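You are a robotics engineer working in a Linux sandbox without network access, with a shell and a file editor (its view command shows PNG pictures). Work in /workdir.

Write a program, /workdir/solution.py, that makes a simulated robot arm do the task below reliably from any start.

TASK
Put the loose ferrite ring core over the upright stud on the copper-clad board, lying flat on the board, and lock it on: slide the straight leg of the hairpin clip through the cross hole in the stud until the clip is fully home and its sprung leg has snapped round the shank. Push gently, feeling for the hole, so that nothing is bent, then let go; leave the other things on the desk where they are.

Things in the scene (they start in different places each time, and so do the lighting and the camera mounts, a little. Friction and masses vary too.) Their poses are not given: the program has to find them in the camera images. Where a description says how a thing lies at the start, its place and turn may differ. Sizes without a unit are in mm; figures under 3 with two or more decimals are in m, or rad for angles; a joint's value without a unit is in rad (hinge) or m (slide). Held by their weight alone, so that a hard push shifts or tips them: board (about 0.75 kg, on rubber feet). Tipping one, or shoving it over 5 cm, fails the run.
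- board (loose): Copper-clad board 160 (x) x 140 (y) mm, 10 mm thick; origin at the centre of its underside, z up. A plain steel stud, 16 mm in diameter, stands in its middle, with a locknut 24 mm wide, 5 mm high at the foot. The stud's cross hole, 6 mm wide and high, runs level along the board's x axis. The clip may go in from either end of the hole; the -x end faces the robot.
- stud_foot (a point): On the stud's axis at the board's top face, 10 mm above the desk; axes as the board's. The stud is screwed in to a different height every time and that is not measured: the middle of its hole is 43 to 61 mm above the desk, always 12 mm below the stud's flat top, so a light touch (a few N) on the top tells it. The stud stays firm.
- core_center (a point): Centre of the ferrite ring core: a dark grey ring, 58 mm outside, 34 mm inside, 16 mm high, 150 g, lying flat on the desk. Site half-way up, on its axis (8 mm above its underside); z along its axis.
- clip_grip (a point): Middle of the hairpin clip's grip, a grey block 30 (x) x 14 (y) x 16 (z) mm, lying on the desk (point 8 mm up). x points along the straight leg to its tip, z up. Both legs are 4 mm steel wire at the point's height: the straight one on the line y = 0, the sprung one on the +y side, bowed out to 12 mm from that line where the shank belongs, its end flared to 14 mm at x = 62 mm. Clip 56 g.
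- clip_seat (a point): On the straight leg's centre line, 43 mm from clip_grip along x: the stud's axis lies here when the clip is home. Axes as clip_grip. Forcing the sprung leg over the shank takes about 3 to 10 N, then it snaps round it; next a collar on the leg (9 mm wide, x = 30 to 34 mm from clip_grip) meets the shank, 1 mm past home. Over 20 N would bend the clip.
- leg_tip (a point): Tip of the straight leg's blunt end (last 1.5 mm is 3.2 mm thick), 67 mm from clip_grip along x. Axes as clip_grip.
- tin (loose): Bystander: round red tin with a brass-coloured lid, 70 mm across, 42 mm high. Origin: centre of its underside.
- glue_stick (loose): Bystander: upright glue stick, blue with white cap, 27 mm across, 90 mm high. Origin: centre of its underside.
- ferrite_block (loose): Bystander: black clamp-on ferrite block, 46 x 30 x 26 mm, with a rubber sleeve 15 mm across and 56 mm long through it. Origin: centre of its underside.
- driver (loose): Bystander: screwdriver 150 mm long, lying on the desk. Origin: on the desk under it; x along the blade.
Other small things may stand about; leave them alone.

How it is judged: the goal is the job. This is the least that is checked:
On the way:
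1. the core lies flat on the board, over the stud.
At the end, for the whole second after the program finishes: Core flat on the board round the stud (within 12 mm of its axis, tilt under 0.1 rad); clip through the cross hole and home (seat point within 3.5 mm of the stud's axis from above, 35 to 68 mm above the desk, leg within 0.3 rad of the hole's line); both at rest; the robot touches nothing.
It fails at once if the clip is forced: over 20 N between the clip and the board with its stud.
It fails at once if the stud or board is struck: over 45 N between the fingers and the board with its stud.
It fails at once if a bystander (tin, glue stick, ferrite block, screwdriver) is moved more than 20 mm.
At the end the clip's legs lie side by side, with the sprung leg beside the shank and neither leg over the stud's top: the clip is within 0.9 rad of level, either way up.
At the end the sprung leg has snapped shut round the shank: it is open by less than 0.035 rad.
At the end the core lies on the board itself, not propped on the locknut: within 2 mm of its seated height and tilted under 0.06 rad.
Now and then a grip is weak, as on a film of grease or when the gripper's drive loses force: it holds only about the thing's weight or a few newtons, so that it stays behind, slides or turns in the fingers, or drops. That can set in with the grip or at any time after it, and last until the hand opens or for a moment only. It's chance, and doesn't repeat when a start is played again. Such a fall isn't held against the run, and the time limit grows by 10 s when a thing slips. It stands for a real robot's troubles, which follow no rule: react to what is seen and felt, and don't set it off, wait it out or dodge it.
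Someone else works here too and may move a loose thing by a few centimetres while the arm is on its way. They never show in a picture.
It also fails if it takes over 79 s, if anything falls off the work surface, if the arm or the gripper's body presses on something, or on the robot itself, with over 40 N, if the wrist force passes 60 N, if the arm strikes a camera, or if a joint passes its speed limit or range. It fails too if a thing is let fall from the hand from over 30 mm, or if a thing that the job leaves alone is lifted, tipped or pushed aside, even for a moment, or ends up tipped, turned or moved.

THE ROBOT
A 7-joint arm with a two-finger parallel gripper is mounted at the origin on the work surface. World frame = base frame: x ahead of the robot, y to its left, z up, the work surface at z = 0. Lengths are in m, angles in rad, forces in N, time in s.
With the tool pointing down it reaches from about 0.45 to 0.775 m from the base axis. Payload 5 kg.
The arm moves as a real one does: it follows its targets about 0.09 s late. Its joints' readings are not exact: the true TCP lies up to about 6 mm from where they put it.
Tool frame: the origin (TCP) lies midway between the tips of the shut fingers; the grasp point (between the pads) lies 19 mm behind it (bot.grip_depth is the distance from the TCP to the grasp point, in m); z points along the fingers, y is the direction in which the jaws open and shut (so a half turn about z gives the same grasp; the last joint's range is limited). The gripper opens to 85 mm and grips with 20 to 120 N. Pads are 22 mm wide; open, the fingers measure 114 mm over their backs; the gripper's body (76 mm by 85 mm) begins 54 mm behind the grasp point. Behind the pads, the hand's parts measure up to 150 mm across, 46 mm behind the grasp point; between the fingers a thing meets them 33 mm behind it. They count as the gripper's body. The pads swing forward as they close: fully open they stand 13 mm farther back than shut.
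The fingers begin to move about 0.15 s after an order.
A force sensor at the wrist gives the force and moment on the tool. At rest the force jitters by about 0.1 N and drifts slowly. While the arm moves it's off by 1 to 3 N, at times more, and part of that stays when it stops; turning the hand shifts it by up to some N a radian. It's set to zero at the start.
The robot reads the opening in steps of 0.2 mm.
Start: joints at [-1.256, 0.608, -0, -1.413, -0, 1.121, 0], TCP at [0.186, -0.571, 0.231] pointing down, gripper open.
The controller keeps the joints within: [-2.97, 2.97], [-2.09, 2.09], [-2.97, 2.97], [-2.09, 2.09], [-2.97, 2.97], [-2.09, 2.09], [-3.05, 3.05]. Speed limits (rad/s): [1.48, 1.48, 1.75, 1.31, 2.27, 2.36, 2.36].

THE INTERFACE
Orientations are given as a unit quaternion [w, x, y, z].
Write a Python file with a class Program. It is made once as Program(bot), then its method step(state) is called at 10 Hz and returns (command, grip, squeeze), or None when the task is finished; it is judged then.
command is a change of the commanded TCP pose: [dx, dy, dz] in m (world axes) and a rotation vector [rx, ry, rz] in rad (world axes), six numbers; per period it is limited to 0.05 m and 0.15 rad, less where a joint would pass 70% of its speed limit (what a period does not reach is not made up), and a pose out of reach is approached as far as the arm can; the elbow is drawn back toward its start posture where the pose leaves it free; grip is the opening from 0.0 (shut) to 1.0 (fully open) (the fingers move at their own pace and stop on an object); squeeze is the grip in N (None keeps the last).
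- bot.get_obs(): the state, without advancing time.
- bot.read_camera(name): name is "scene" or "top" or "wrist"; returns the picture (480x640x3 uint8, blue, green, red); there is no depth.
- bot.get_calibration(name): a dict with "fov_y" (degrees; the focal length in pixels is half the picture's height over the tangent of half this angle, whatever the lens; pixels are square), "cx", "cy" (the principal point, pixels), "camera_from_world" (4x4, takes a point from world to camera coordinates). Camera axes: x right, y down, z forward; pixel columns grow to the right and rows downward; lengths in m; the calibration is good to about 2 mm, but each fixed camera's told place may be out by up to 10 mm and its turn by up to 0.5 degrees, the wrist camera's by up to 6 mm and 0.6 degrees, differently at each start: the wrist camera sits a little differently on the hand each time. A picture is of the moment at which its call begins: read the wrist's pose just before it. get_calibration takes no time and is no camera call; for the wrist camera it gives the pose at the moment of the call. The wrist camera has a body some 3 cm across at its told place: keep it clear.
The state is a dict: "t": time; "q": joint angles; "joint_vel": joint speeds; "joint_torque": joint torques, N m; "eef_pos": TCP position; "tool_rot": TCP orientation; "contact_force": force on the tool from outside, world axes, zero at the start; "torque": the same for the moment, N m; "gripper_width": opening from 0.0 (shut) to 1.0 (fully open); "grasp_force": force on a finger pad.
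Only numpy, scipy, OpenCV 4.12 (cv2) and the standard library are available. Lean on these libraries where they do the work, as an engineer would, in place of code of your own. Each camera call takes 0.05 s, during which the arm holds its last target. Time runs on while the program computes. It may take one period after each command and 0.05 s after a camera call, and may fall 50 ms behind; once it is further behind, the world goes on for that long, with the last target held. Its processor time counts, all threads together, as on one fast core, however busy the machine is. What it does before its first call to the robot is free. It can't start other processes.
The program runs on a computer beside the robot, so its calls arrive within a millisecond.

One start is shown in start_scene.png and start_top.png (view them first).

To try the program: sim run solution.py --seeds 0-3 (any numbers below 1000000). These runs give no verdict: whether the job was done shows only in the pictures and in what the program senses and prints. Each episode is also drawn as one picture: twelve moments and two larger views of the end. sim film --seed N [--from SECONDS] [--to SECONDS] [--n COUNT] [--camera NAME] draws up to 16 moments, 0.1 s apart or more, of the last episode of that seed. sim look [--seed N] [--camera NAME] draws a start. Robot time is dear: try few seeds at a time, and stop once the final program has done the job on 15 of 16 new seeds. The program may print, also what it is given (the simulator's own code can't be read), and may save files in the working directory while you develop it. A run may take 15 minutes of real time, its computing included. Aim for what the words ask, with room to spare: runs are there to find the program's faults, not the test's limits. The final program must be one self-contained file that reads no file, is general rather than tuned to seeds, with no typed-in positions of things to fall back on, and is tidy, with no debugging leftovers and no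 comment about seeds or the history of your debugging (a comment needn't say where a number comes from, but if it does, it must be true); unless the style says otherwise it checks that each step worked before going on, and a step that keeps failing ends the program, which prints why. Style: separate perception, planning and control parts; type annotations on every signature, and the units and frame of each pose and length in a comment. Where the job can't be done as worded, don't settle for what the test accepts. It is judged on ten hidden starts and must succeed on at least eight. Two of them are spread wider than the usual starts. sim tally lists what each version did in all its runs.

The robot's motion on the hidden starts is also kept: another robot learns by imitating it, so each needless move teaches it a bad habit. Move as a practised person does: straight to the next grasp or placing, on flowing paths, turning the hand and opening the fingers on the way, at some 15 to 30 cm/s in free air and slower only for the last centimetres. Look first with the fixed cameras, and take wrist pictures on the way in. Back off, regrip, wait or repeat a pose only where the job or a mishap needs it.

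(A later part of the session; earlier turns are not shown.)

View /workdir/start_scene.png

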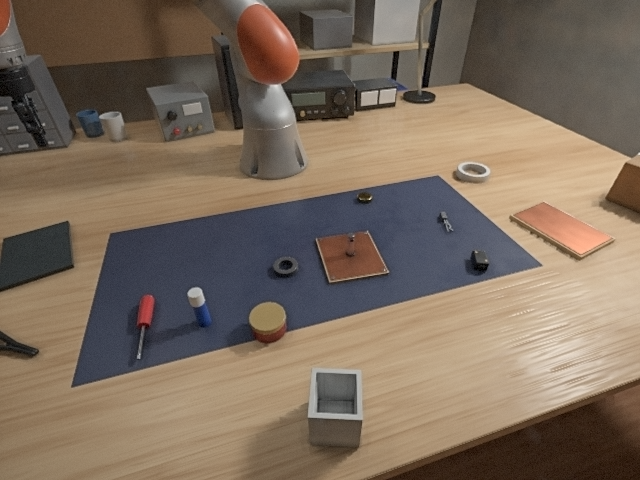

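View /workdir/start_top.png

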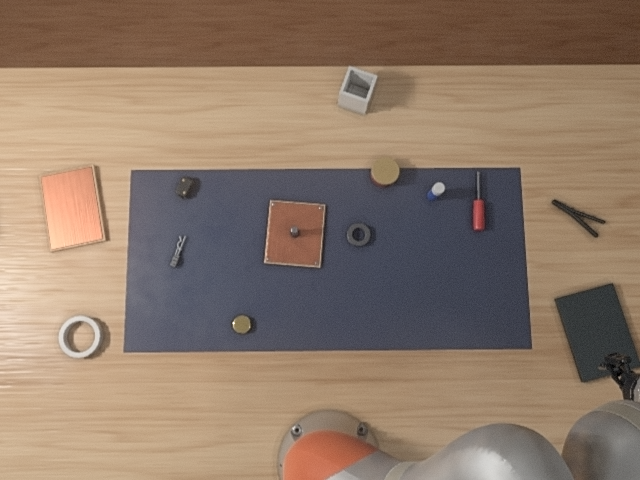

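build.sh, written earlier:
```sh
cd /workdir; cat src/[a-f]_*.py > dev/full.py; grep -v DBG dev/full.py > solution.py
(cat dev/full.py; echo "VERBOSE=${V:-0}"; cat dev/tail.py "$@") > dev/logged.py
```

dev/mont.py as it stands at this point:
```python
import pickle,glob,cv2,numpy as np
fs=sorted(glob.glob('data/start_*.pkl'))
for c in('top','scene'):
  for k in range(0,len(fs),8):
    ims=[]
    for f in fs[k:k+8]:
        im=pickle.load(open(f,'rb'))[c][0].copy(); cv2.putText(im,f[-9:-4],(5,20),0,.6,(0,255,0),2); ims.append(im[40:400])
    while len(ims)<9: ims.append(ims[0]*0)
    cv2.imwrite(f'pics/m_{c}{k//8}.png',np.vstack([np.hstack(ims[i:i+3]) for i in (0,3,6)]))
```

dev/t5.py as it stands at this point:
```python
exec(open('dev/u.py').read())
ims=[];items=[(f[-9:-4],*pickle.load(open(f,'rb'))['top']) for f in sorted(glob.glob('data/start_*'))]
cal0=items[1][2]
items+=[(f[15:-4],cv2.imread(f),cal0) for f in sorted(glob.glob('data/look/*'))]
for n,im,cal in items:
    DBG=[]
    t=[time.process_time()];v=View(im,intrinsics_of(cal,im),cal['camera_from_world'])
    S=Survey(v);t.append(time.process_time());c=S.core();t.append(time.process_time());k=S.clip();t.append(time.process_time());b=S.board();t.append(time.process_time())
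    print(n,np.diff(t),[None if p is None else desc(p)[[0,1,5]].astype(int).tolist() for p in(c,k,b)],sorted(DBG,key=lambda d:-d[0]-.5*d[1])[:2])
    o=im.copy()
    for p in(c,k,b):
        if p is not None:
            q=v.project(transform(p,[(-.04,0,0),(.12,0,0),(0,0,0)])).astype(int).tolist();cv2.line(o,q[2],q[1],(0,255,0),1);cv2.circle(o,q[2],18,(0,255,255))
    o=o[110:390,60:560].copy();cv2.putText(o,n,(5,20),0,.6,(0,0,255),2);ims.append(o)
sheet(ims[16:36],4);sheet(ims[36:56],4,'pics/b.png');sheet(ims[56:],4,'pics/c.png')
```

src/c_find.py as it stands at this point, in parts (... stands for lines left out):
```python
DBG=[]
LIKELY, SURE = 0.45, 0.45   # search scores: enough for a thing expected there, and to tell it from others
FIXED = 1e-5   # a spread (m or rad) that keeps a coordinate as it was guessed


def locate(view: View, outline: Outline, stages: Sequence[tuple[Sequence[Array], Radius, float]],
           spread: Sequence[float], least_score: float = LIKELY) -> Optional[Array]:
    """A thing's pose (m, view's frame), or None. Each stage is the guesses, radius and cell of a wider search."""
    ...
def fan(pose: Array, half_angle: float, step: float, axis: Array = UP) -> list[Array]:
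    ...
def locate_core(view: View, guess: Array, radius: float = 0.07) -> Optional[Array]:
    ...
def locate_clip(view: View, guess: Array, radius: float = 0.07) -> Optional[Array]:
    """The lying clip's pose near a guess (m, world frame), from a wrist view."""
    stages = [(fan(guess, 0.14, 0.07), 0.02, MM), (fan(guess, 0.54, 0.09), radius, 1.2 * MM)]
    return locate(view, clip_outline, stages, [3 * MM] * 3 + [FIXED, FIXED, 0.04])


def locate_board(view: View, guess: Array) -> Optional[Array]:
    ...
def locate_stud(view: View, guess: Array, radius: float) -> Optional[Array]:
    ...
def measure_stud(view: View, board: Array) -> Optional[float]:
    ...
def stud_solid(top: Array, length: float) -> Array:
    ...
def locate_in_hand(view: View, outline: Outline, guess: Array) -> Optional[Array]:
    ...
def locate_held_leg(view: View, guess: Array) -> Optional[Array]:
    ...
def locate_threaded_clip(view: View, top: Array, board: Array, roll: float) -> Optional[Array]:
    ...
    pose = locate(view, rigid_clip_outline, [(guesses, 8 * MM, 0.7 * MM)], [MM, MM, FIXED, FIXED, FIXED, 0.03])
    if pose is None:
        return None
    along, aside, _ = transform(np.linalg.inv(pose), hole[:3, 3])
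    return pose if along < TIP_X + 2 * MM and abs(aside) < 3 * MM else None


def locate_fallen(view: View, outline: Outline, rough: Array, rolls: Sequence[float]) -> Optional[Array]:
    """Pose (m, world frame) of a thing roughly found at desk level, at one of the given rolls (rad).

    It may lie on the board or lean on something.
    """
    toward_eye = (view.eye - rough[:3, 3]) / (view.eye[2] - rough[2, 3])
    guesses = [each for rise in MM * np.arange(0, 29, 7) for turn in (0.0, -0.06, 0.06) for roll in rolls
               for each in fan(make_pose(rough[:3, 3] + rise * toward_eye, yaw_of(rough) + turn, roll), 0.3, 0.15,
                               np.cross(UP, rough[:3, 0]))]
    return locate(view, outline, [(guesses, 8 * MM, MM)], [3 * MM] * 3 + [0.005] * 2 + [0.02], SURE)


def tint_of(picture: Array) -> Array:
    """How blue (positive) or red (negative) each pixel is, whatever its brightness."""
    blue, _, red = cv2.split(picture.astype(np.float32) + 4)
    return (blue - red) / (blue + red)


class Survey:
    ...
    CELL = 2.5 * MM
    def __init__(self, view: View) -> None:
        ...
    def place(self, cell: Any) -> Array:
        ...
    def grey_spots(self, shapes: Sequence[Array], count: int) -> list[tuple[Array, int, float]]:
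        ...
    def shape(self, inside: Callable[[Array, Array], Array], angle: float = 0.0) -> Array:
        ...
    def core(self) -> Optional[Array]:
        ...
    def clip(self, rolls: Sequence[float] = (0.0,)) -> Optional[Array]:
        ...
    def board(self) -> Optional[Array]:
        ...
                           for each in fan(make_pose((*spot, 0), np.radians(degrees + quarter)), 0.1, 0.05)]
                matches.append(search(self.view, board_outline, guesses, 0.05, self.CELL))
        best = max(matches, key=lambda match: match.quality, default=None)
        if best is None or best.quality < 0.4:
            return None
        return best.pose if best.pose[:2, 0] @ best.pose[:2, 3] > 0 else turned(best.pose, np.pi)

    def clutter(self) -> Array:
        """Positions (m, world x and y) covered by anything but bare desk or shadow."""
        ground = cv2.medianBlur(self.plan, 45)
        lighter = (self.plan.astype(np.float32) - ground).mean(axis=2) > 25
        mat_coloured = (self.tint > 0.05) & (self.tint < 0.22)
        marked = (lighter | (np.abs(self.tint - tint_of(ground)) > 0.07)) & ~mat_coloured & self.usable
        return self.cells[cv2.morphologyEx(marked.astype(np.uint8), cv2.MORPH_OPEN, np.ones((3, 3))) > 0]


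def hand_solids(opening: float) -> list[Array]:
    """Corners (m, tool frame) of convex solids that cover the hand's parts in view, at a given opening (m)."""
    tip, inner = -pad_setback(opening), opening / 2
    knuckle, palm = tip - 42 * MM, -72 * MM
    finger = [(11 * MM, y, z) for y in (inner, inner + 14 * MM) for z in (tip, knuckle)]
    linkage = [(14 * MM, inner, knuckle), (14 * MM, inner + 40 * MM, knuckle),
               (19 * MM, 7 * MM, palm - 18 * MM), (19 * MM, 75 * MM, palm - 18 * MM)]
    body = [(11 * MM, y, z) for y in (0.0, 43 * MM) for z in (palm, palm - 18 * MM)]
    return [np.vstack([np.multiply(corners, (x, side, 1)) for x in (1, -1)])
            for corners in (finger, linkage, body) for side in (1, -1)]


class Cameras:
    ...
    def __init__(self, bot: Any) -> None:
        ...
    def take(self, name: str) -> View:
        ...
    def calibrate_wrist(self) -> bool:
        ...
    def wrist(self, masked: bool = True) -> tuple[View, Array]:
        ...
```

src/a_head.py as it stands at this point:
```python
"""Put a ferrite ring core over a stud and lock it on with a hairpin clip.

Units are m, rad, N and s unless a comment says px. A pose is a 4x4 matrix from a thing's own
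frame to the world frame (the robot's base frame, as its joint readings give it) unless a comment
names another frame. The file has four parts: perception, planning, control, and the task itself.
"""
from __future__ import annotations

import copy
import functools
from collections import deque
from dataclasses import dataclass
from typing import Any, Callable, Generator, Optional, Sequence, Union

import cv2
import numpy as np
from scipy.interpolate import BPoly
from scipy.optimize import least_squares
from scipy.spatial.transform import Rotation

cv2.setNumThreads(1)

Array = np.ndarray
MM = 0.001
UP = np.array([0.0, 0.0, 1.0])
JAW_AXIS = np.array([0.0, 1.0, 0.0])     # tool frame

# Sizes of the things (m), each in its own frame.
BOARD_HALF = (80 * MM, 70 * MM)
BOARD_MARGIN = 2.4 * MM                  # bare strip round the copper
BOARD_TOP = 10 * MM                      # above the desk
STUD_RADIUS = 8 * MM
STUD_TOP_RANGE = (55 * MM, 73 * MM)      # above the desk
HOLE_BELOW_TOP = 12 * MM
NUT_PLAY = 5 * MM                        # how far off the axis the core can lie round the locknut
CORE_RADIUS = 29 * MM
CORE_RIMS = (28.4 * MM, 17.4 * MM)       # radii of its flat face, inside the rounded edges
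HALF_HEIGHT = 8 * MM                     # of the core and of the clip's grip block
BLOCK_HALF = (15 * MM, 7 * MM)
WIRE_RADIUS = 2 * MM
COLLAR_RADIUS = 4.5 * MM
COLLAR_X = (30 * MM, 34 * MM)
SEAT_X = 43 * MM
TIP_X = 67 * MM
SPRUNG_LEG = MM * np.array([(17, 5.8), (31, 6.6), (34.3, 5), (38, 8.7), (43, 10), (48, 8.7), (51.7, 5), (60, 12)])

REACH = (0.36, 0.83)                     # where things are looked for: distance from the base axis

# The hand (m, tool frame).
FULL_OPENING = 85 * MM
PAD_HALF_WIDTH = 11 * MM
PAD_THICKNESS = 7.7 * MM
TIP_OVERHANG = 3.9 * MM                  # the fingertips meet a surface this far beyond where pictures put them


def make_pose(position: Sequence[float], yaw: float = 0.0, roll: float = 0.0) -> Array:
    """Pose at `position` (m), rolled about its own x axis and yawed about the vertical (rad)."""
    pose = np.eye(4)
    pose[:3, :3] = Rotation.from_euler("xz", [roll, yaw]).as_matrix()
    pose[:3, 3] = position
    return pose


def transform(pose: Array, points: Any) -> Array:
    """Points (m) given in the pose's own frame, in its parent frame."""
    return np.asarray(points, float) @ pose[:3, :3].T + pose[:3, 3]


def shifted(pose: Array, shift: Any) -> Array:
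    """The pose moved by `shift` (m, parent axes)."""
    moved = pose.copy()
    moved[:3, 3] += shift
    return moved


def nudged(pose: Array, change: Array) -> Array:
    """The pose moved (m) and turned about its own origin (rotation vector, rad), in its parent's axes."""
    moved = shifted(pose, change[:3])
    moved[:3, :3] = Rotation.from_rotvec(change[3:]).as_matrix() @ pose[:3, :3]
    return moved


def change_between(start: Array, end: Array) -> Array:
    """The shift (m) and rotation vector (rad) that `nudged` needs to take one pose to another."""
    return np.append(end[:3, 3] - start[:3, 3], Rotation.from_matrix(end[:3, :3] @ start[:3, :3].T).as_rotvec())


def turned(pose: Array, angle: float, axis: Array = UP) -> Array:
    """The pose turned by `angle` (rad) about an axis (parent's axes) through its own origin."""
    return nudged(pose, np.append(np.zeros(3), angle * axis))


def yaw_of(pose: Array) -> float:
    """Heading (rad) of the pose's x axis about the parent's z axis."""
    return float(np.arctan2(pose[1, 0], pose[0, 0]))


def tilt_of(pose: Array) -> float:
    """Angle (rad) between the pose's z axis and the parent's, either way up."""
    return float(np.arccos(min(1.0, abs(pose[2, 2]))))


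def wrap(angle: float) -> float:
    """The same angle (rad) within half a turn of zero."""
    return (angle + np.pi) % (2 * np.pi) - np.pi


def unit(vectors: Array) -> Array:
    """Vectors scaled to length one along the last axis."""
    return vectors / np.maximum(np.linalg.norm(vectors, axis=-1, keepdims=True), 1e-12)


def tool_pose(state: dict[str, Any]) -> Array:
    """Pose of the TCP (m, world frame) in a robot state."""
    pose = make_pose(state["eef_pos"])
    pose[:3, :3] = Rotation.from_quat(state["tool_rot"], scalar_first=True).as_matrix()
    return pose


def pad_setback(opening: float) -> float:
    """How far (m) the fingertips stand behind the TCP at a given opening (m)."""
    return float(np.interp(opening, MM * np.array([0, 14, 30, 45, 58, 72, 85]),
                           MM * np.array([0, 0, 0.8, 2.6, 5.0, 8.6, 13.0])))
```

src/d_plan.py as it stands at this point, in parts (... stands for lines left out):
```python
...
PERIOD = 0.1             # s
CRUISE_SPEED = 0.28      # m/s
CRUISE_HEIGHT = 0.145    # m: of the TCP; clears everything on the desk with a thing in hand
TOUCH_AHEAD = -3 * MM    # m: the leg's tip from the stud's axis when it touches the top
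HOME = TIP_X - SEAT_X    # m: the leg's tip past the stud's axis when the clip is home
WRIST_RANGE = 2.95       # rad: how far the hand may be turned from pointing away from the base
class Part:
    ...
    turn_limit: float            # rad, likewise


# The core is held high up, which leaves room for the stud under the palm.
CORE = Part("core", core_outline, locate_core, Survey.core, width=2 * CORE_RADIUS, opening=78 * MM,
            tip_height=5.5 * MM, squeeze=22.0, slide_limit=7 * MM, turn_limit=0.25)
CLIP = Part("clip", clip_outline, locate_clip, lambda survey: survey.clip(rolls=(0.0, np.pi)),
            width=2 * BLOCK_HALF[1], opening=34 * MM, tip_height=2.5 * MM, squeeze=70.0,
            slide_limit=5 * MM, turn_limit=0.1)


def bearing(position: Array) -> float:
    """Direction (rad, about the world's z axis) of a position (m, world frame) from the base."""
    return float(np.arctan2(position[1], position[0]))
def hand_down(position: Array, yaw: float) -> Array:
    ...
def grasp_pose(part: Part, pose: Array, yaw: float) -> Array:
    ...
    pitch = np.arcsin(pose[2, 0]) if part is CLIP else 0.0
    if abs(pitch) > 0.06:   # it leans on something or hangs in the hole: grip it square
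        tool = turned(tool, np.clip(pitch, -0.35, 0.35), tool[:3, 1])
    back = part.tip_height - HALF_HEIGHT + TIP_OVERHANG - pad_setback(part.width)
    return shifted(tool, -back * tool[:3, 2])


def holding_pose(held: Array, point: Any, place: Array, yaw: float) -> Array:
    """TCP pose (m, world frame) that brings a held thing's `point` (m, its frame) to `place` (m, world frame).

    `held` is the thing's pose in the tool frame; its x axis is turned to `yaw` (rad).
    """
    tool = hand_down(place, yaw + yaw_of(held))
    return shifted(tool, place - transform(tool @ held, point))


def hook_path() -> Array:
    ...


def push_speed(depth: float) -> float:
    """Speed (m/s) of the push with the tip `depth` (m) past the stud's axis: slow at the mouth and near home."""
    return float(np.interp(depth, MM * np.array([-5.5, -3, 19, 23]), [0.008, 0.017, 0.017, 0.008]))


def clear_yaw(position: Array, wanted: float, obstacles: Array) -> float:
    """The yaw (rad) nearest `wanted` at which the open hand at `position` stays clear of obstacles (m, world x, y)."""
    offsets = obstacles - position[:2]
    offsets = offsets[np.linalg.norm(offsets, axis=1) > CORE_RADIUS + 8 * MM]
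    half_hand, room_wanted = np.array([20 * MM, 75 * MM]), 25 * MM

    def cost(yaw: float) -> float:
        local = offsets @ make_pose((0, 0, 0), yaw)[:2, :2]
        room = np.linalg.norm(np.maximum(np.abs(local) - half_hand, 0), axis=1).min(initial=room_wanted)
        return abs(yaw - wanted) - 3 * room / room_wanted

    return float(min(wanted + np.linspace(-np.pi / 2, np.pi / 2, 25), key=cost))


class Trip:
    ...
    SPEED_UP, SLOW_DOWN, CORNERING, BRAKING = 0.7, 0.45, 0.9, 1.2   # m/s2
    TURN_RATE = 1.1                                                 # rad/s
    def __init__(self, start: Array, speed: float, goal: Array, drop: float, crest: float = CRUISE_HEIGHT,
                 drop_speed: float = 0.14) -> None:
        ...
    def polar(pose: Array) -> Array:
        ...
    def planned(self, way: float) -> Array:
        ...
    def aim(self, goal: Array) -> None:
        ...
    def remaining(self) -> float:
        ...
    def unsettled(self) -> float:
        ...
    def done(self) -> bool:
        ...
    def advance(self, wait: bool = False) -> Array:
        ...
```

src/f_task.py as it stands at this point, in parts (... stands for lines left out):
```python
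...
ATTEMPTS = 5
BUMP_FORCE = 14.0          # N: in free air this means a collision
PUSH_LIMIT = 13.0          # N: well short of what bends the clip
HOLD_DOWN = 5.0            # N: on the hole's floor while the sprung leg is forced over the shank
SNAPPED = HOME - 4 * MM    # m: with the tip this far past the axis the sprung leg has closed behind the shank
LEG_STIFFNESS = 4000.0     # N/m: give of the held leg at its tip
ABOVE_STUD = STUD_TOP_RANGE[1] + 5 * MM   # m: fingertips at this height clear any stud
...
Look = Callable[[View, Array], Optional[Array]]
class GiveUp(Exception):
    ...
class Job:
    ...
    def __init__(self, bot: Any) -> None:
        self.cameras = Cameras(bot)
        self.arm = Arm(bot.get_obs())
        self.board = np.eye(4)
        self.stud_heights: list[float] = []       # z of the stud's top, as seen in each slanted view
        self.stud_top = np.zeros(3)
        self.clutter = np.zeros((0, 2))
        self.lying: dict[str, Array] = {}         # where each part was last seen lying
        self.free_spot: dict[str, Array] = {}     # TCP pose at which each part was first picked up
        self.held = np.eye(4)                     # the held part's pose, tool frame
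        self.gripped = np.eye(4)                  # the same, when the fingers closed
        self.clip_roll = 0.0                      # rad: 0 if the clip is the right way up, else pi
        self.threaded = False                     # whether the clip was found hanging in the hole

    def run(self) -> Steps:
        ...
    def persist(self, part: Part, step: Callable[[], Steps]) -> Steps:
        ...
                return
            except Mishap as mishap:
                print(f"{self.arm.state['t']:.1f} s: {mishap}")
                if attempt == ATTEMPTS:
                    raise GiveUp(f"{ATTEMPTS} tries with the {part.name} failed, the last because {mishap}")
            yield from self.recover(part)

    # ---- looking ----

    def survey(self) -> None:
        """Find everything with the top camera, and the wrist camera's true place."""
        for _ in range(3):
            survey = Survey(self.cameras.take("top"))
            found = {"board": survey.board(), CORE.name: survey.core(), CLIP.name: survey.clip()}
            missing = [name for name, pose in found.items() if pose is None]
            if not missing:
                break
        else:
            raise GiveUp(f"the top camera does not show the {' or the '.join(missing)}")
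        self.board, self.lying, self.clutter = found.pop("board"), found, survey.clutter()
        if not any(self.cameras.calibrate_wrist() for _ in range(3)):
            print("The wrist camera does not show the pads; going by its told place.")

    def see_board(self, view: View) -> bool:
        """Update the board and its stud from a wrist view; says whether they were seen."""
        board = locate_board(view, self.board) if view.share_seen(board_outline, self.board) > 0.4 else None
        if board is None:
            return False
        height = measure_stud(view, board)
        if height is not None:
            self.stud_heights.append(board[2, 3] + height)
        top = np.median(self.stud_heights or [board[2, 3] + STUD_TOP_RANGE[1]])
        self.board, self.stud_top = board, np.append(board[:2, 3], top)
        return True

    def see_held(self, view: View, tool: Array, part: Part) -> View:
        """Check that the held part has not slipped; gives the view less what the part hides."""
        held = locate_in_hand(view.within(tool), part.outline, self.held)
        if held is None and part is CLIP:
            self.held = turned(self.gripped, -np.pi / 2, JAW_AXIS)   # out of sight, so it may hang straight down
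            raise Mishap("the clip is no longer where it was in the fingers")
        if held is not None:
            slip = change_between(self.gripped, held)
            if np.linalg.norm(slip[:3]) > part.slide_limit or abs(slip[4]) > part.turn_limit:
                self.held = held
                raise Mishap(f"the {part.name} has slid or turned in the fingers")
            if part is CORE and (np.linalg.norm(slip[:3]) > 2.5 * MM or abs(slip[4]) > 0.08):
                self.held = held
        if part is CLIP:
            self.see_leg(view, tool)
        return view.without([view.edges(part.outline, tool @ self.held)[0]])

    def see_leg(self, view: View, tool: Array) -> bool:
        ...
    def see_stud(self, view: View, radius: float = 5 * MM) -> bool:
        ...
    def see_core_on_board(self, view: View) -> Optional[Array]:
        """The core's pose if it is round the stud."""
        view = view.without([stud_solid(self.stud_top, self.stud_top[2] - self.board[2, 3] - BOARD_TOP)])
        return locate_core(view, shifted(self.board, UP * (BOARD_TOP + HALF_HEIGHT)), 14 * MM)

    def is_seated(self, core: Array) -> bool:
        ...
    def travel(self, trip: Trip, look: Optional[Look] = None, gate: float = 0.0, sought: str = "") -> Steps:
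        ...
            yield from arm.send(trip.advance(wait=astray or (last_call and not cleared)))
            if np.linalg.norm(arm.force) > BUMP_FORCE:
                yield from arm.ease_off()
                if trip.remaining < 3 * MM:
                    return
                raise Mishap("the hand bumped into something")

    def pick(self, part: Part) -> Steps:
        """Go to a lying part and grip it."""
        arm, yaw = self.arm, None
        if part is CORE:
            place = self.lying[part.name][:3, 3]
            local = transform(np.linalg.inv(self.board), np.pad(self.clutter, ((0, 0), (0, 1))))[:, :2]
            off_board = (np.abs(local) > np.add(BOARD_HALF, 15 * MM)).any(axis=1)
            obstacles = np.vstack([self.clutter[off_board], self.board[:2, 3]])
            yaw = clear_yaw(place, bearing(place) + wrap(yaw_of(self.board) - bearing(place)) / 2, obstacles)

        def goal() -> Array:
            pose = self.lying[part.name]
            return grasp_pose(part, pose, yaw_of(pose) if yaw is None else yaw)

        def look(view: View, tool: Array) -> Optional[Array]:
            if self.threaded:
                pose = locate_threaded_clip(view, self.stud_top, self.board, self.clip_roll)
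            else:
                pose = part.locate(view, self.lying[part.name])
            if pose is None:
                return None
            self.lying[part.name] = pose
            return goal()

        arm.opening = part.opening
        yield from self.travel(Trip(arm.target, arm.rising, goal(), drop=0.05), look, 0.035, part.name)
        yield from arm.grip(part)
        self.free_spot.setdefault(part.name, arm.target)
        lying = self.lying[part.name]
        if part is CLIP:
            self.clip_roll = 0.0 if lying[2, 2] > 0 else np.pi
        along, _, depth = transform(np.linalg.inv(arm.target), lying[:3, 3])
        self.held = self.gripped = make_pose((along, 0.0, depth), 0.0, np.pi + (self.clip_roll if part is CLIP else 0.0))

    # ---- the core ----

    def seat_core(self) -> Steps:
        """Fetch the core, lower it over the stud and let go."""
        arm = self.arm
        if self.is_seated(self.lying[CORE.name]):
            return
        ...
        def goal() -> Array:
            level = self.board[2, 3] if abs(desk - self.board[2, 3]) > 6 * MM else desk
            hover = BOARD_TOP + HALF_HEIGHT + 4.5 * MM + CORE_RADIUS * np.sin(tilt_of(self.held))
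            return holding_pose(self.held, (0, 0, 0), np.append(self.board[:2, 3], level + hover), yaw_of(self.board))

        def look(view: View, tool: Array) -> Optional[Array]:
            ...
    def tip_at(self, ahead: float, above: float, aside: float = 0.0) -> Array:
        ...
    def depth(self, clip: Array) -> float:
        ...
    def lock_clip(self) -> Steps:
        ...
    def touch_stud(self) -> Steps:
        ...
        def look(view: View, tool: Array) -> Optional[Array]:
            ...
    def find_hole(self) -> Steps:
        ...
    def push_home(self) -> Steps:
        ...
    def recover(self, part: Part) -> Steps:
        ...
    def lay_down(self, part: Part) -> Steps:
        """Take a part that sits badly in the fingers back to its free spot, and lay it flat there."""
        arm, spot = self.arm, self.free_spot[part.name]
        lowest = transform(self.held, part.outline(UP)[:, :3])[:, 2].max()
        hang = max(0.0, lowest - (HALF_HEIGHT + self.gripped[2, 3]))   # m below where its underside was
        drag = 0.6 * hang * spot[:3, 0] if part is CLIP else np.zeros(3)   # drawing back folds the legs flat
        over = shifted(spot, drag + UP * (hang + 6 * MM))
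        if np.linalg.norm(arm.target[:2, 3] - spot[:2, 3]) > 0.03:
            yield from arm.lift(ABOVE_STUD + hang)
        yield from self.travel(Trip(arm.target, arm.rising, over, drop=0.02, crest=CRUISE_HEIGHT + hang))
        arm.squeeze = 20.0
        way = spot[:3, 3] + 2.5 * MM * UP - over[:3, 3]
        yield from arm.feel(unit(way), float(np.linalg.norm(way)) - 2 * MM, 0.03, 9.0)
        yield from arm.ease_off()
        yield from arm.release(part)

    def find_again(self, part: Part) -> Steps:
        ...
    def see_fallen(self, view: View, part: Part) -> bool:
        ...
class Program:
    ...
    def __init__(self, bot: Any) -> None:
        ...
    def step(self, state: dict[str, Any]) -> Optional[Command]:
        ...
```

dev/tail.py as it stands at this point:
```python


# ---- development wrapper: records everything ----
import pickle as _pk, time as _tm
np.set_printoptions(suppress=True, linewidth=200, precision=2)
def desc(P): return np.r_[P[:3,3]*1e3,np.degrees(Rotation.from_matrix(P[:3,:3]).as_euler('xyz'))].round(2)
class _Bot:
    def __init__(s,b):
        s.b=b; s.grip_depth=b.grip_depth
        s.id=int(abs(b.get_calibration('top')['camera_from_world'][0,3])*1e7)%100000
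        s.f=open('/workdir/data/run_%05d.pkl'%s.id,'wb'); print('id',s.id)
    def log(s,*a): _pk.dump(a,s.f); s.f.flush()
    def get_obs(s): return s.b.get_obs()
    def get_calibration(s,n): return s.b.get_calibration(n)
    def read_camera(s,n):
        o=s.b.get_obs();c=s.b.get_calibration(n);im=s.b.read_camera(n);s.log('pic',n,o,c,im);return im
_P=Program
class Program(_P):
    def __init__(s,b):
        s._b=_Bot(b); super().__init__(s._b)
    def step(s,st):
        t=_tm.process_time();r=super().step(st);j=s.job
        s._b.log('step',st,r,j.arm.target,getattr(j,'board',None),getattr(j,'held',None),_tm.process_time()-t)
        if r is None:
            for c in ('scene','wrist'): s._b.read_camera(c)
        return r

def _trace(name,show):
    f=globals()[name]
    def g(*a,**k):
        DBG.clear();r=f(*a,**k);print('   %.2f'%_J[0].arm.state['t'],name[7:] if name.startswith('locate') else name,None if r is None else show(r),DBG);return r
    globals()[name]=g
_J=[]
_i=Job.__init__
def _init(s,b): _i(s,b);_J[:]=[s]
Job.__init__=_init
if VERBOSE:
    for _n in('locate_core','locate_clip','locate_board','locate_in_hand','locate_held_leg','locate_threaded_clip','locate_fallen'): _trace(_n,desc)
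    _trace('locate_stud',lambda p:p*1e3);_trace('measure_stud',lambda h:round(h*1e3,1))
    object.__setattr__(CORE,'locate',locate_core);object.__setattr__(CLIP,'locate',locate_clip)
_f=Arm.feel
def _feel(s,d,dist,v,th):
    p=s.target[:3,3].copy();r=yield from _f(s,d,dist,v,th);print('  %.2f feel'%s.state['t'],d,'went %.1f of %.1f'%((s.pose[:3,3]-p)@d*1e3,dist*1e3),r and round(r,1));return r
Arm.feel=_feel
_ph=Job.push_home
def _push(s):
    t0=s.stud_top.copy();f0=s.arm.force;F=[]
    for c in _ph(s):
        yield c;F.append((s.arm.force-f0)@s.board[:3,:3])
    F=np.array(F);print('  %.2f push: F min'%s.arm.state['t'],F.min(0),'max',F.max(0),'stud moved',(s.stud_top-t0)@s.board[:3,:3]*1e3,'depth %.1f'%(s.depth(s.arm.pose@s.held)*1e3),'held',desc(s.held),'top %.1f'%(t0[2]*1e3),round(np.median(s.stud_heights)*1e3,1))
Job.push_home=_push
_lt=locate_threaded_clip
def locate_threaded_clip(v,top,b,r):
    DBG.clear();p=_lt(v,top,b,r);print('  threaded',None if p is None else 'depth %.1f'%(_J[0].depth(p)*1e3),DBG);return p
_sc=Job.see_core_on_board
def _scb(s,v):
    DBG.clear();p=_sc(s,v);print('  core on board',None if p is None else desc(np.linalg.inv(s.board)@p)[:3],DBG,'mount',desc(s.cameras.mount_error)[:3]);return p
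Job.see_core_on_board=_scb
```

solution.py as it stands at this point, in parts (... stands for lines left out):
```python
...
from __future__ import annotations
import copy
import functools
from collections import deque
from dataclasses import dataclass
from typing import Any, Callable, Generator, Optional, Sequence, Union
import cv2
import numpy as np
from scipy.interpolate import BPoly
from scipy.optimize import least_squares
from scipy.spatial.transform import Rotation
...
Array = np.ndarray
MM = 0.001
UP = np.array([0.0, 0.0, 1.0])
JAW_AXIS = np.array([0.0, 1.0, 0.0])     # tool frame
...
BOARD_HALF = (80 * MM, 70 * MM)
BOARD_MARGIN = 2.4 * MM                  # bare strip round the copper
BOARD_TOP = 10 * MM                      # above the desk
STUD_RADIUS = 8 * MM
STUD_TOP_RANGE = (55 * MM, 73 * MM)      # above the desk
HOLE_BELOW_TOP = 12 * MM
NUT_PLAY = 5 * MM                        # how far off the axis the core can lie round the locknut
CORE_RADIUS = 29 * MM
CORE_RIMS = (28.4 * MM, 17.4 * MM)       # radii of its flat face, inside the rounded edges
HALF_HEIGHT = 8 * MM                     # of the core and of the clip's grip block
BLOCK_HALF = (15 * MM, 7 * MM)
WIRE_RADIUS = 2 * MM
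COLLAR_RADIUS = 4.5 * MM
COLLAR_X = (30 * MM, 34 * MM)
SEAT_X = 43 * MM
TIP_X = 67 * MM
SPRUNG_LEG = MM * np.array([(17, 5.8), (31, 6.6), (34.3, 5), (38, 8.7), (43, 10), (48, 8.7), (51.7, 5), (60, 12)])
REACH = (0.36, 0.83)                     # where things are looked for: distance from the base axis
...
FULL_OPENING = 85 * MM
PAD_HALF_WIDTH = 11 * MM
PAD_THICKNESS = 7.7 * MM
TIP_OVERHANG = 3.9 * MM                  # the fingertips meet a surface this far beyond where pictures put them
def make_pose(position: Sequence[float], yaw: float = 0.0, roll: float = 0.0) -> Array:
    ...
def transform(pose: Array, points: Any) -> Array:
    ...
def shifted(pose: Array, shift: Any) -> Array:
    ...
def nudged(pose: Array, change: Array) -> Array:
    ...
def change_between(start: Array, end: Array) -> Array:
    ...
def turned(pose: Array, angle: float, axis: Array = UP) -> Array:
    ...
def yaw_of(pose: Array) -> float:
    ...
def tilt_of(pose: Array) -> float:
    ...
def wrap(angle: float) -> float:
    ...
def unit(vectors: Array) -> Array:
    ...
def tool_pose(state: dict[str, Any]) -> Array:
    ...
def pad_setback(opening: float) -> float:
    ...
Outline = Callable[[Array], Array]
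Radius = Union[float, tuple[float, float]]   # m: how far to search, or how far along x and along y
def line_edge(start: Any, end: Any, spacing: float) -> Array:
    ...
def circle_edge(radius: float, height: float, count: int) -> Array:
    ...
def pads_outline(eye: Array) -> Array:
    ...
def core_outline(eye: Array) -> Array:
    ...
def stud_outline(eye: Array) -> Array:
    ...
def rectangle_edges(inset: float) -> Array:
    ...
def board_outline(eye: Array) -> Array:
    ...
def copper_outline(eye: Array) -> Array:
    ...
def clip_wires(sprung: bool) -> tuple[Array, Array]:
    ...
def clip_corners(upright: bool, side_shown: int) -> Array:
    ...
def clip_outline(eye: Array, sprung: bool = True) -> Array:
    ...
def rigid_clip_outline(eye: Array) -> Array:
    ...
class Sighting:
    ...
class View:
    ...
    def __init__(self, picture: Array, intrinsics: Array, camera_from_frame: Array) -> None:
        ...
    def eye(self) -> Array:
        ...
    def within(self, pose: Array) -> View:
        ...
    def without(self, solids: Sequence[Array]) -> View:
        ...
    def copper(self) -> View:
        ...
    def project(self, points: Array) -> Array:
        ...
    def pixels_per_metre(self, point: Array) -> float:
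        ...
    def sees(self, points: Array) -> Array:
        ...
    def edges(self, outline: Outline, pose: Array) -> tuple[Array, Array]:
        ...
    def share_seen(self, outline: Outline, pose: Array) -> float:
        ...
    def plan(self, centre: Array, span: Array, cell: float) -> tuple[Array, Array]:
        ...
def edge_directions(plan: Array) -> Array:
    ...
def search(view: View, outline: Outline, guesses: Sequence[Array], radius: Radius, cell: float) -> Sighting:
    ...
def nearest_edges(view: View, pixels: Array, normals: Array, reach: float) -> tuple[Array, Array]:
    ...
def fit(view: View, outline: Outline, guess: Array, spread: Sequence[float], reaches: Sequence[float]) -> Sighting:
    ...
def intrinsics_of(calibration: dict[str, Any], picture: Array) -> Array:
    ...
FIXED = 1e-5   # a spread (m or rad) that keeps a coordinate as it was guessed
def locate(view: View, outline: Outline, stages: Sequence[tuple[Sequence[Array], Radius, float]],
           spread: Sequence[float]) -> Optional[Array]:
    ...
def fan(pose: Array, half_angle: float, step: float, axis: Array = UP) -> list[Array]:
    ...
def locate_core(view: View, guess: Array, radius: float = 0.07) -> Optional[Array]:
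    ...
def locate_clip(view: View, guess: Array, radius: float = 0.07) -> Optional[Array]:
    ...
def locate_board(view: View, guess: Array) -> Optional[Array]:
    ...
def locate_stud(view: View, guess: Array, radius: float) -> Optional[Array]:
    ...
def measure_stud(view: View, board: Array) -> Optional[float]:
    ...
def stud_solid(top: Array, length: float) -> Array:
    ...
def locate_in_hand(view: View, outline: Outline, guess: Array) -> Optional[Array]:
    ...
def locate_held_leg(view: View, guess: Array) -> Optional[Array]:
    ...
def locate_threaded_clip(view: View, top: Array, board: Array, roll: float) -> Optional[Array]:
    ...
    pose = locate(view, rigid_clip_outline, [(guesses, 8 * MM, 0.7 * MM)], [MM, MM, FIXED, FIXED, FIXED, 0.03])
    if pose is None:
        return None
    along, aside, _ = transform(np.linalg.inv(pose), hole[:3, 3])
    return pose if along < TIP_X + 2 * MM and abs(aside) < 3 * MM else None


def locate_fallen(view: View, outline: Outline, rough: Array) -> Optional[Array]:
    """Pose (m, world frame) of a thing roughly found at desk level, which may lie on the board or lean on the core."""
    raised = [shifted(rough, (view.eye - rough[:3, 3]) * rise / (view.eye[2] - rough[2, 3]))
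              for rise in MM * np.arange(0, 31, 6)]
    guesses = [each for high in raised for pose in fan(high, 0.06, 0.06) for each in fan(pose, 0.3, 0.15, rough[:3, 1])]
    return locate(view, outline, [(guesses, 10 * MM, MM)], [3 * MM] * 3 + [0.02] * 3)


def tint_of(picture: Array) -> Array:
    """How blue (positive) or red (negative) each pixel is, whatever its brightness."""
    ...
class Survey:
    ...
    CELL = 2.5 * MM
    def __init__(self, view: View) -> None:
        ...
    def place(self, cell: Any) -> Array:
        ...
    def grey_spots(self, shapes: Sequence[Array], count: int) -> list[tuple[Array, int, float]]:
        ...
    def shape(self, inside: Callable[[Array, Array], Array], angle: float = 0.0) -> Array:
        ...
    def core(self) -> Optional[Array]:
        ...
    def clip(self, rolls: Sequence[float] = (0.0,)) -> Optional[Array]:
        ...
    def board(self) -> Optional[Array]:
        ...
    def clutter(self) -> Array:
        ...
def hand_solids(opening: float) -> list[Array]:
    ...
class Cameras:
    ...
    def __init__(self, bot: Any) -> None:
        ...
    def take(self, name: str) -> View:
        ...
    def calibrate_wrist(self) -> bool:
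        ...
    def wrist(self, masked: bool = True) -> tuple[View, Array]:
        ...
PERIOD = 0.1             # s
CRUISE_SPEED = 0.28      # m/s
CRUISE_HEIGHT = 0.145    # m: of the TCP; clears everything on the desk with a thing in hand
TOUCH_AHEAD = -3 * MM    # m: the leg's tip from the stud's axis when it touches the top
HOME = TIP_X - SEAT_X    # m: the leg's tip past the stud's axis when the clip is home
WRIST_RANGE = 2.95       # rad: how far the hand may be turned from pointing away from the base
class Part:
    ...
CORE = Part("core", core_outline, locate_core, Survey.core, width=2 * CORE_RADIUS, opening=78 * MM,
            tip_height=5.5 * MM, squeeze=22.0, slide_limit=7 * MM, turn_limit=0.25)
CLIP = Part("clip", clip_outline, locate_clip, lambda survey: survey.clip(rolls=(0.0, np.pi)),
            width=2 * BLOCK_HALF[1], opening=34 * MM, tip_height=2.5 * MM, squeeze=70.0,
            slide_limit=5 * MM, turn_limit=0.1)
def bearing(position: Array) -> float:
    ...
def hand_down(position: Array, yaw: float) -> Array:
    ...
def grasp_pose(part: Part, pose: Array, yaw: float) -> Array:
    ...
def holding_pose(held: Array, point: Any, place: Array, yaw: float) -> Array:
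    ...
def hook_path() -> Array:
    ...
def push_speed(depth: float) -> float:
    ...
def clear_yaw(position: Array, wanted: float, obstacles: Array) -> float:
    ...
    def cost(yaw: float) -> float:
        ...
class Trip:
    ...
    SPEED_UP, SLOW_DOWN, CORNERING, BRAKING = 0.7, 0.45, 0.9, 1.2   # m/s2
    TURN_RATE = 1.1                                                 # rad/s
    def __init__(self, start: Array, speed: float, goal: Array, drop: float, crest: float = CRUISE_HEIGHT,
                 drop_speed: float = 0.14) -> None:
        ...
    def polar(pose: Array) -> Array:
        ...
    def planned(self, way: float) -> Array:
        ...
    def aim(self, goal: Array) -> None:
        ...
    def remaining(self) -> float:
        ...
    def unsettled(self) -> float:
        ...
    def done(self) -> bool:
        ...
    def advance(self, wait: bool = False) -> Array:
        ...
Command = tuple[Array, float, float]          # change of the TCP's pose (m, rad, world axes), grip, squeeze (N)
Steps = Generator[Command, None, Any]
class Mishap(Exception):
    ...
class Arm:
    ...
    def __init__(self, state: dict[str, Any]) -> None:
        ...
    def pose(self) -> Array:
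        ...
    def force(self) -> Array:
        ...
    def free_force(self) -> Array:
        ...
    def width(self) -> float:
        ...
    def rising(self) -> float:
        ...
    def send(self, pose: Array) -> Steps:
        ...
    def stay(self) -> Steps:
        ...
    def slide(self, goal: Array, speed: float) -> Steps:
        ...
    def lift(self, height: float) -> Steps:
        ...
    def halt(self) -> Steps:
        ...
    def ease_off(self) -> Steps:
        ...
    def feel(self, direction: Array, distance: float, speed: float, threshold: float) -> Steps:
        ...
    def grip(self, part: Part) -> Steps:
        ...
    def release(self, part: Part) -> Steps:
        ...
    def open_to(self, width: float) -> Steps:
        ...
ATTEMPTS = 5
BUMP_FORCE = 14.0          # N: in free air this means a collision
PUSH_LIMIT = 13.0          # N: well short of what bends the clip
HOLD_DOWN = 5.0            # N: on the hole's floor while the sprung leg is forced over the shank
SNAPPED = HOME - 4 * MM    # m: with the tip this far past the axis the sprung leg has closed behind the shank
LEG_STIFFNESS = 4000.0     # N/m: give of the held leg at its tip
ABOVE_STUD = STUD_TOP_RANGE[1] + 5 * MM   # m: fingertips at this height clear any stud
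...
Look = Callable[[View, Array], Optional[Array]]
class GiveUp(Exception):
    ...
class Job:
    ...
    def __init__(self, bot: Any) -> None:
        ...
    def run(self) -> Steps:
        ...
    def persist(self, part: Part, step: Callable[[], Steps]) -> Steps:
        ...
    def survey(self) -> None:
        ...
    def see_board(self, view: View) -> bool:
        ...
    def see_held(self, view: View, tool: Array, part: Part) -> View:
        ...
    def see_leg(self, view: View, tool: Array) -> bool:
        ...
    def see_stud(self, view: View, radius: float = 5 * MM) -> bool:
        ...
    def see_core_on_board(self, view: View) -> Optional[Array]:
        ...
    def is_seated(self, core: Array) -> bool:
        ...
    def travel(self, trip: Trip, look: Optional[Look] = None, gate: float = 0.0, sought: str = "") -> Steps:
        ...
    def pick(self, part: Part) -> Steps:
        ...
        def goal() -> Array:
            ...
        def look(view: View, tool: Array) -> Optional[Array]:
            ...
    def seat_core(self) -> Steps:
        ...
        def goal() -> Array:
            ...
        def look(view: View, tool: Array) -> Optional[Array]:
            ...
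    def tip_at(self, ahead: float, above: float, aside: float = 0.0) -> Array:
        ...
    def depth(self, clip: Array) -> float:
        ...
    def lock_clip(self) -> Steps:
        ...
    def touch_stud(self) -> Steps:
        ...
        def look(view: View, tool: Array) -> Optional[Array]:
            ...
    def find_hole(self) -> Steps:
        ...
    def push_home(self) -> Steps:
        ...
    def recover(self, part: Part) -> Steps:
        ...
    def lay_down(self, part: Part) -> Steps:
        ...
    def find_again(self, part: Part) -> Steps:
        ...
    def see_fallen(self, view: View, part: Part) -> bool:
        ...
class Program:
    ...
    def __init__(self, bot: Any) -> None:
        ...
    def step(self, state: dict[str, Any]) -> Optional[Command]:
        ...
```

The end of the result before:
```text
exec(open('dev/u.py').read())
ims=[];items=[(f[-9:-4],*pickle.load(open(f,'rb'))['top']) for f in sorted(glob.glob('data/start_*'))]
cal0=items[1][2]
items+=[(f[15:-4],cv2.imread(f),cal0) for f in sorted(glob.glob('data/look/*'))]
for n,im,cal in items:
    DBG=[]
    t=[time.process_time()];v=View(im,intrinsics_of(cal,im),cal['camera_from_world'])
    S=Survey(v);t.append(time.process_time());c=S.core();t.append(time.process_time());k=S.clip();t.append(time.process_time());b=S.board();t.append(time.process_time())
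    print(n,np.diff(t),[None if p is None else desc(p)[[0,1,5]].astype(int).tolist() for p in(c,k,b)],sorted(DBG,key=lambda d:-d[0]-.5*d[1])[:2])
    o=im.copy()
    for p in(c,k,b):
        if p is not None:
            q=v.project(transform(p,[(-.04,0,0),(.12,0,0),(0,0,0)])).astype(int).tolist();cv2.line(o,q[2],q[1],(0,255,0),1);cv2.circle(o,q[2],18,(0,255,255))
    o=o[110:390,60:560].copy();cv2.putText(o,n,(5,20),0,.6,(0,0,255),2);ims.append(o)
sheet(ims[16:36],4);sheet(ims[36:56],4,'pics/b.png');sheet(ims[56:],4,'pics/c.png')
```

```bash
cd /workdir && cp dev/b_vision_flat.py src/b_vision.py && cat > dev/t10.py <<'E'
exec(open('dev/u.py').read())
items=[(f[-9:-4],*pickle.load(open(f,'rb'))['top']) for f in sorted(glob.glob('data/start_*'))]
cal0=items[1][2]
items+=[(f[15:-4],cv2.imread(f),cal0) for f in sorted(glob.glob('data/look/*'))]
R=[]
for n,im,cal in items:
    v=View(im,intrinsics_of(cal,im),cal['camera_from_world']);S=Survey(v);c,k,b=S.core(),S.clip(),S.board()
    d=lambda p:np.linalg.norm(np.maximum(np.abs(transform(np.linalg.inv(b),p[:3,3])[:2])-BOARD_HALF,0))*1e3
    R.append([d(c),d(k),np.linalg.norm(c[:2,3]-k[:2,3])*1e3,np.hypot(*c[:2,3])*1e3,np.hypot(*k[:2,3])*1e3,np.hypot(*b[:2,3])*1e3])
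R=np.array(R);print(np.sort(R,0)[:6].round(),'\n',np.sort(R,0)[-3:].round())
E
python3 dev/t10.py
```

```text
[[ 59.  39. 301. 422. 411. 475.]
 [ 63.  47. 305. 423. 413. 479.]
 [ 64.  59. 344. 428. 419. 504.]
 [ 65.  65. 350. 430. 425. 505.]
 [ 74.  65. 350. 434. 441. 516.]
 [ 77.  68. 359. 439. 457. 519.]] 
 [[318. 313. 666. 692. 654. 653.]
 [325. 321. 679. 713. 670. 655.]
 [436. 349. 682. 725. 677. 689.]]
```

```bash
cd /workdir && python3 - <<'E'
exec(open('dev/ed.py').read())
sub('src/c_find.py',
('LIKELY, SURE = 0.45, 0.45   # search scores: enough for a thing expected there, and to tell it from others',
 'LIKELY, SURE = 0.45, 0.56   # search scores: enough for a thing known to be there, and to tell it from others'),
('return locate(view, clip_outline, stages, [3 * MM] * 3 + [FIXED, FIXED, 0.04])','return locate(view, clip_outline, stages, [3 * MM] * 3 + [FIXED, FIXED, 0.04], SURE)'),
('''def locate_fallen(view: View, outline: Outline, rough: Array, rolls: Sequence[float]) -> Optional[Array]:
    """Pose (m, world frame) of a thing roughly found at desk level, at one of the given rolls (rad).

    It may lie on the board or lean on something.
    """''','''def locate_fallen(view: View, outline: Outline, rough: Array) -> Optional[Array]:
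    """Pose (m, world frame) of a thing roughly found at desk level.

    It may be either way up, and lie on the board or lean on something.
    """'''),
('''    guesses = [each for rise in MM * np.arange(0, 29, 7) for turn in (0.0, -0.06, 0.06) for roll in rolls
''','''    guesses = [each for rise in MM * np.arange(0, 29, 7) for turn in (0.0, -0.06, 0.06) for roll in (0.0, np.pi)
'''),
('''    def clutter(self) -> Array:
        """Positions (m, world x and y) covered by anything but bare desk or shadow."""''','''    def clutter(self, board: Array, core: Array) -> Array:
        """Positions (m, world x and y) covered by anything but the board and the core at these poses."""'''),
('''        return self.cells[cv2.morphologyEx(marked.astype(np.uint8), cv2.MORPH_OPEN, np.ones((3, 3))) > 0]
''','''        places = self.cells[cv2.morphologyEx(marked.astype(np.uint8), cv2.MORPH_OPEN, np.ones((3, 3))) > 0]
        off_core = np.linalg.norm(places - core[:2, 3], axis=1) > CORE_RADIUS + 8 * MM
        return places[off_core & ~over_board(places, board, 15 * MM)]
'''),
('''def tint_of(''','''def over_board(places: Array, board: Array, margin: float) -> Array:
    """Which places (m, world x and y) are on the board at this pose, or within `margin` (m) of it."""
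    return (np.abs((places - board[:2, 3]) @ board[:2, :2]) < np.add(BOARD_HALF, margin)).all(axis=1)


def tint_of('''),
('for y in (inner, inner + 14 * MM) for z','for y in (inner, inner + FINGER_THICKNESS) for z'),
)
sub('src/a_head.py',('PAD_THICKNESS = 7.7 * MM\n','PAD_THICKNESS = 7.7 * MM\nFINGER_THICKNESS = 14 * MM\n'))
s=open('src/d_plan.py').read()
a=s.index('def clear_yaw');b=s.index('    half_hand, room_wanted')
s=s[:a]+'''def clear_yaw(position: Array, wanted: float, board: Array, clutter: Array) -> float:
    """The yaw (rad) nearest `wanted` at which the open hand at `position` stays clear of the board and the clutter.

    All are in m, world frame; `clutter` holds x and y.
    """
    rim = transform(board, rectangle_edges(0.0)[:, :3])[:, :2] - position[:2]
    offsets = np.vstack([clutter - position[:2], board[:2, 3] - position[:2], rim[np.linalg.norm(rim, axis=1) < 0.07]])
    offsets = offsets[np.linalg.norm(offsets, axis=1) > CORE_RADIUS]
'''+s[b:]
open('src/d_plan.py','w').write(s)
sub('src/d_plan.py',
('''def holding_pose(''','''def rise_needed(tool: Array, part: Part, board: Array, desk: float) -> float:
    """How much higher (m) than a grasp pose (m, world frame) the fingertips must stay to clear the desk and the board.

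    `desk` is the desk's level (m, world z).
    """
    spans = (part.width / 2, part.opening / 2 + PAD_THICKNESS + 2 * MM)
    corners = transform(tool, [(x * PAD_HALF_WIDTH, y * span, 0) for x in (-1, 1) for y in (-1, 1) for span in spans])
    floor = board[2, 3] + BOARD_TOP + 2 * MM if over_board(corners[:, :2], board, MM).any() else desk + MM
    return max(0.0, float(floor - (corners[:, 2].min() - TIP_OVERHANG + pad_setback(part.width))))


def holding_pose('''),
('tip_height=2.5 * MM, squeeze=70.0','tip_height=3 * MM, squeeze=70.0'))
s=open('src/f_task.py').read()
a=s.index('    def pick(self');b=s.index('    # ---- the core')
s=s[:a]+'''    def pick(self, part: Part) -> Steps:
        """Go to a lying part and grip it."""
        arm, expected = self.arm, self.lying[part.name][:3, 3]
        yaw = bearing(expected) + wrap(yaw_of(self.board) - bearing(expected)) / 2   # any turn grips the ring
        yaw, rise = clear_yaw(expected, yaw, self.board, self.clutter), 0.0

        def goal() -> Array:
            nonlocal yaw, expected, rise
            pose = self.lying[part.name]
            if np.linalg.norm(pose[:3, 3] - expected) > 0.02:
                expected, yaw = pose[:3, 3], clear_yaw(pose[:3, 3], yaw, self.board, self.clutter)
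            tool = grasp_pose(part, pose, yaw if part is CORE else yaw_of(pose))
            rise = rise_needed(tool, part, self.board, self.desk)
            return shifted(tool, rise * UP)

        def look(view: View, tool: Array) -> Optional[Array]:
            return goal() if self.see_lying(view, part) else None

        arm.opening = part.opening
        yield from self.travel(Trip(arm.target, arm.rising, goal(), drop=0.05), look, 0.035, part.name)
        yield from arm.grip(part)
        lying = self.lying[part.name]
        roll = np.pi if part is CLIP and lying[2, 2] < 0 else 0.0
        along, _, depth = transform(np.linalg.inv(arm.target), lying[:3, 3])
        self.held = self.gripped = make_pose((along, 0.0, depth), 0.0, np.pi + roll)
        if part is CLIP:
            self.clip_roll = roll
            if rise > 5 * MM and part.name in self.free_spot:
                raise Mishap("the board's edge left only the top of the clip to grip")
        self.free_spot.setdefault(part.name, arm.target @ self.held)

'''+s[b:]
open('src/f_task.py','w').write(s)
sub('src/f_task.py',
('''        self.stud_heights: list[float] = []       # z of the stud's top, as seen in each slanted view
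''','''        self.levels: list[float] = []             # z of the desk, as seen in each view of the board
        self.stud_heights: list[float] = []       # z of the stud's top, as seen in each slanted view
'''),
('# TCP pose at which each part was first picked up','# where each part was first picked up'),
('''        self.board, self.lying, self.clutter = found.pop("board"), found, survey.clutter()
''','''        self.board, self.lying = found.pop("board"), found
        self.stud_top = transform(self.board, (0, 0, STUD_TOP_RANGE[1]))
        self.clutter = survey.clutter(self.board, self.lying[CORE.name])
'''),
('''        height = measure_stud(view, board)
''','''        self.levels.append(board[2, 3])
        height = measure_stud(view, board)
'''),
('''    # ---- looking ----
''','''    # ---- looking ----

    @property
    def desk(self) -> float:
        """The desk's level (m, world z); until it has been seen, the lowest it can be."""
        return float(np.median(self.levels or [-6 * MM]))
'''),
('''    def see_held(self''','''    def without_stud(self, view: View) -> View:
        """A view less what the stud hides."""
        return view.without([stud_solid(self.stud_top, self.stud_top[2] - self.board[2, 3] - BOARD_TOP)])

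    def see_lying(self, view: View, part: Part) -> bool:
        """Update a part's pose near where it was last seen, and the board's if it is in the way; says if it was seen."""
        guess = self.lying[part.name]
        if self.threaded:
            pose = locate_threaded_clip(view, self.stud_top, self.board, self.clip_roll)
        elif over_board(guess[None, :2, 3], self.board, 0.07).any():
            self.see_board(view)
            pose = part.locate(self.without_stud(view), guess)
        else:
            pose = part.locate(view, guess)
        if pose is not None:
            self.lying[part.name] = pose
        return pose is not None

    def see_held(self'''),
('''        view = view.without([stud_solid(self.stud_top, self.stud_top[2] - self.board[2, 3] - BOARD_TOP)])
        return locate_core(view, shifted(self.board, UP * (BOARD_TOP + HALF_HEIGHT)), 14 * MM)''',
'''        return locate_core(self.without_stud(view), shifted(self.board, UP * (BOARD_TOP + HALF_HEIGHT)), 14 * MM)'''),
('''            level = self.board[2, 3] if abs(desk - self.board[2, 3]) > 6 * MM else desk
''','''            level = self.desk if self.levels and abs(desk - self.desk) > 6 * MM else desk
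'''),
('''        arm, spot = self.arm, self.free_spot[part.name]
''','''        arm, free = self.arm, self.free_spot[part.name]
        spot = holding_pose(self.gripped, (0, 0, 0), free[:3, 3], yaw_of(free))
'''))
sub('dev/tail.py',("_ph=Job.push_home","""_pk_=Job.pick
def _pick(s,p):
    yield from _pk_(s,p);print('  %.2f picked'%s.arm.state['t'],p.name,desc(s.lying[p.name])[[0,1,2,3,4,5]].round(1),'desk %.1f'%(s.desk*1e3),np.round(np.array(s.levels)*1e3,1),'depth %.1f'%(s.held[2,3]*1e3))
Job.pick=_pick
_ph=Job.push_home"""))
E
V=0 sh dev/build.sh; sim run dev/logged.py --seeds 7-10
```

```text
seed 7: ran (22.09 s, 0.24 s of it while the program computed)
  peaks (forces smoothed over 0.04 s; joint_speed as a share of its limit): {'wrist_N': 13.5, 'joint_speed': 0.33}
  printed:
    id 38521
      5.69 picked core [396.5 272.    7.7  -0.    0.    0. ] desk -6.0 [] depth -3.6
      9.24 feel [-0. -0. -1.] went 3.1 of 6.5 5.9
      core on board [-0.65 -0.12 16.78] [(0.65, 0.72)] mount [-1.5  -0.36 -1.47]
      12.84 picked clip [ 617.4 -205.2    9.9   -0.    -0.    -2. ] desk 0.1 [ 0.6 -0.6 -0.3  0.1  1.2] depth -1.1
      16.09 feel [-0. -0. -1.] went 2.9 of 9.5 2.3
      17.79 feel [ 0.97 -0.24 -0.  ] went 5.8 of 6.0 None
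      19.89 push: F min [-5.52 -0.72  0.39] max [0.29 1.04 6.81] stud moved [-0.43 -0.08 -0.  ] depth 24.8 held [   0.83   -0.03   -1.11 -180.      0.     -0.22] top 61.7 57.6
      threaded depth 23.5 [(0.68, 0.66)]
    Done: the core is seated and the clip is home.
seed 8: ran (20.64 s, 0.29 s of it while the program computed)
  peaks (forces smoothed over 0.04 s; joint_speed as a share of its limit): {'wrist_N': 14.79, 'joint_speed': 0.37}; upsets: ['core was moved 16 mm at 2.5 s']
  printed:
    id 47557
      4.18 picked core [ 477.6 -109.6    6.4   -0.     0.    -0. ] desk -6.0 [] depth -3.6
      7.68 feel [-0. -0. -1.] went 3.5 of 6.5 14.5
      core on board [-0.16 -0.31 16.86] [(0.66, 0.75)] mount [-2.85 -0.93 -1.81]
      11.38 picked clip [361.2 400.1   7.7   0.    0.    0.7] desk -0.5 [-0.3 -0.6 -1.   1. ] depth -1.1
      14.33 feel [-0. -0. -1.] went 1.5 of 9.5 3.6
      16.03 feel [ 0.97  0.25 -0.  ] went 5.8 of 6.0 None
      18.23 push: F min [-4.63 -0.32  0.01] max [-0.2   2.84  5.88] stud moved [ 2.29  1.17 -0.  ] depth 23.7 held [   1.18   -0.04   -1.1  -180.     -0.      0.1 ] top 76.8 70.9
      threaded None [(0.61, 0.57)]
    19.0 s: the clip is not seen to be home
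      threaded depth 23.0 [(0.7, 0.9)]
    Done: the core is seated and the clip is home.
seed 9: ran (22.11 s, 0.41 s of it while the program computed)
  peaks (forces smoothed over 0.04 s; joint_speed as a share of its limit): {'wrist_N': 15.51, 'joint_speed': 0.44}; upsets: ['core was moved 22 mm at 3.8 s']
  printed:
    id 18205
      5.81 picked core [374.5 196.6   5.9  -0.    0.   -0. ] desk -6.0 [] depth -3.6
      9.51 feel [-0. -0. -1.] went 2.9 of 6.5 15.2
      core on board [ 0.94 -1.   18.72] [(0.61, 0.75)] mount [-1.51  3.61 -1.97]
      12.81 picked clip [ 500.1 -125.     8.3   -0.    -0.   -22.3] desk -0.5 [-0.7 -2.1 -0.3  1.5] depth -1.1
      16.11 feel [-0. -0. -1.] went 7.1 of 9.5 3.5
      17.81 feel [0.97 0.24 0.  ] went 5.8 of 6.0 None
      19.91 push: F min [-5.3  -0.36 -0.41] max [0.21 2.32 6.69] stud moved [-0.6   0.45 -0.  ] depth 24.5 held [  -0.57    0.17   -1.1  -180.     -0.     -0.08] top 68.6 68.4
      threaded depth 23.6 [(0.66, 0.83)]
    Done: the core is seated and the clip is home.
seed 10: ran (20.69 s, 0.24 s of it while the program computed)
  peaks (forces smoothed over 0.04 s; joint_speed as a share of its limit): {'wrist_N': 14.34, 'joint_speed': 0.35}
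  printed:
    id 41505
      3.49 picked core [ 368.4 -245.9    6.8   -0.    -0.    -0. ] desk -6.0 [] depth -3.6
      7.44 feel [-0. -0. -1.] went 3.0 of 6.5 13.4
      core on board [ 0.58  0.57 18.44] [(0.64, 0.76)] mount [-4.85 -2.42  2.52]
      11.24 picked clip [473.1 359.4   9.7   0.   -0.   21. ] desk 0.2 [ 3.1 -0.6 -0.4  0.9] depth -1.1
      14.69 feel [-0. -0. -1.] went 4.4 of 9.5 1.7
      16.39 feel [ 0.95 -0.31  0.  ] went 5.8 of 6.0 None
      18.49 push: F min [-5.34 -0.49  0.22] max [0.06 1.46 6.27] stud moved [-0.53 -0.01 -0.  ] depth 24.3 held [   0.34   -0.15   -1.11 -180.      0.     -0.11] top 65.7 63.2
      threaded depth 24.5 [(0.69, 0.74)]
    Done: the core is seated and the clip is home.
seed 7 drawn, picture: /workdir/pics/film_52_7.png
seed 8 drawn, picture: /workdir/pics/film_52_8.png
seed 9 drawn, picture: /workdir/pics/film_52_9.png
seed 10 drawn, picture: /workdir/pics/film_52_10.png
4 run
```

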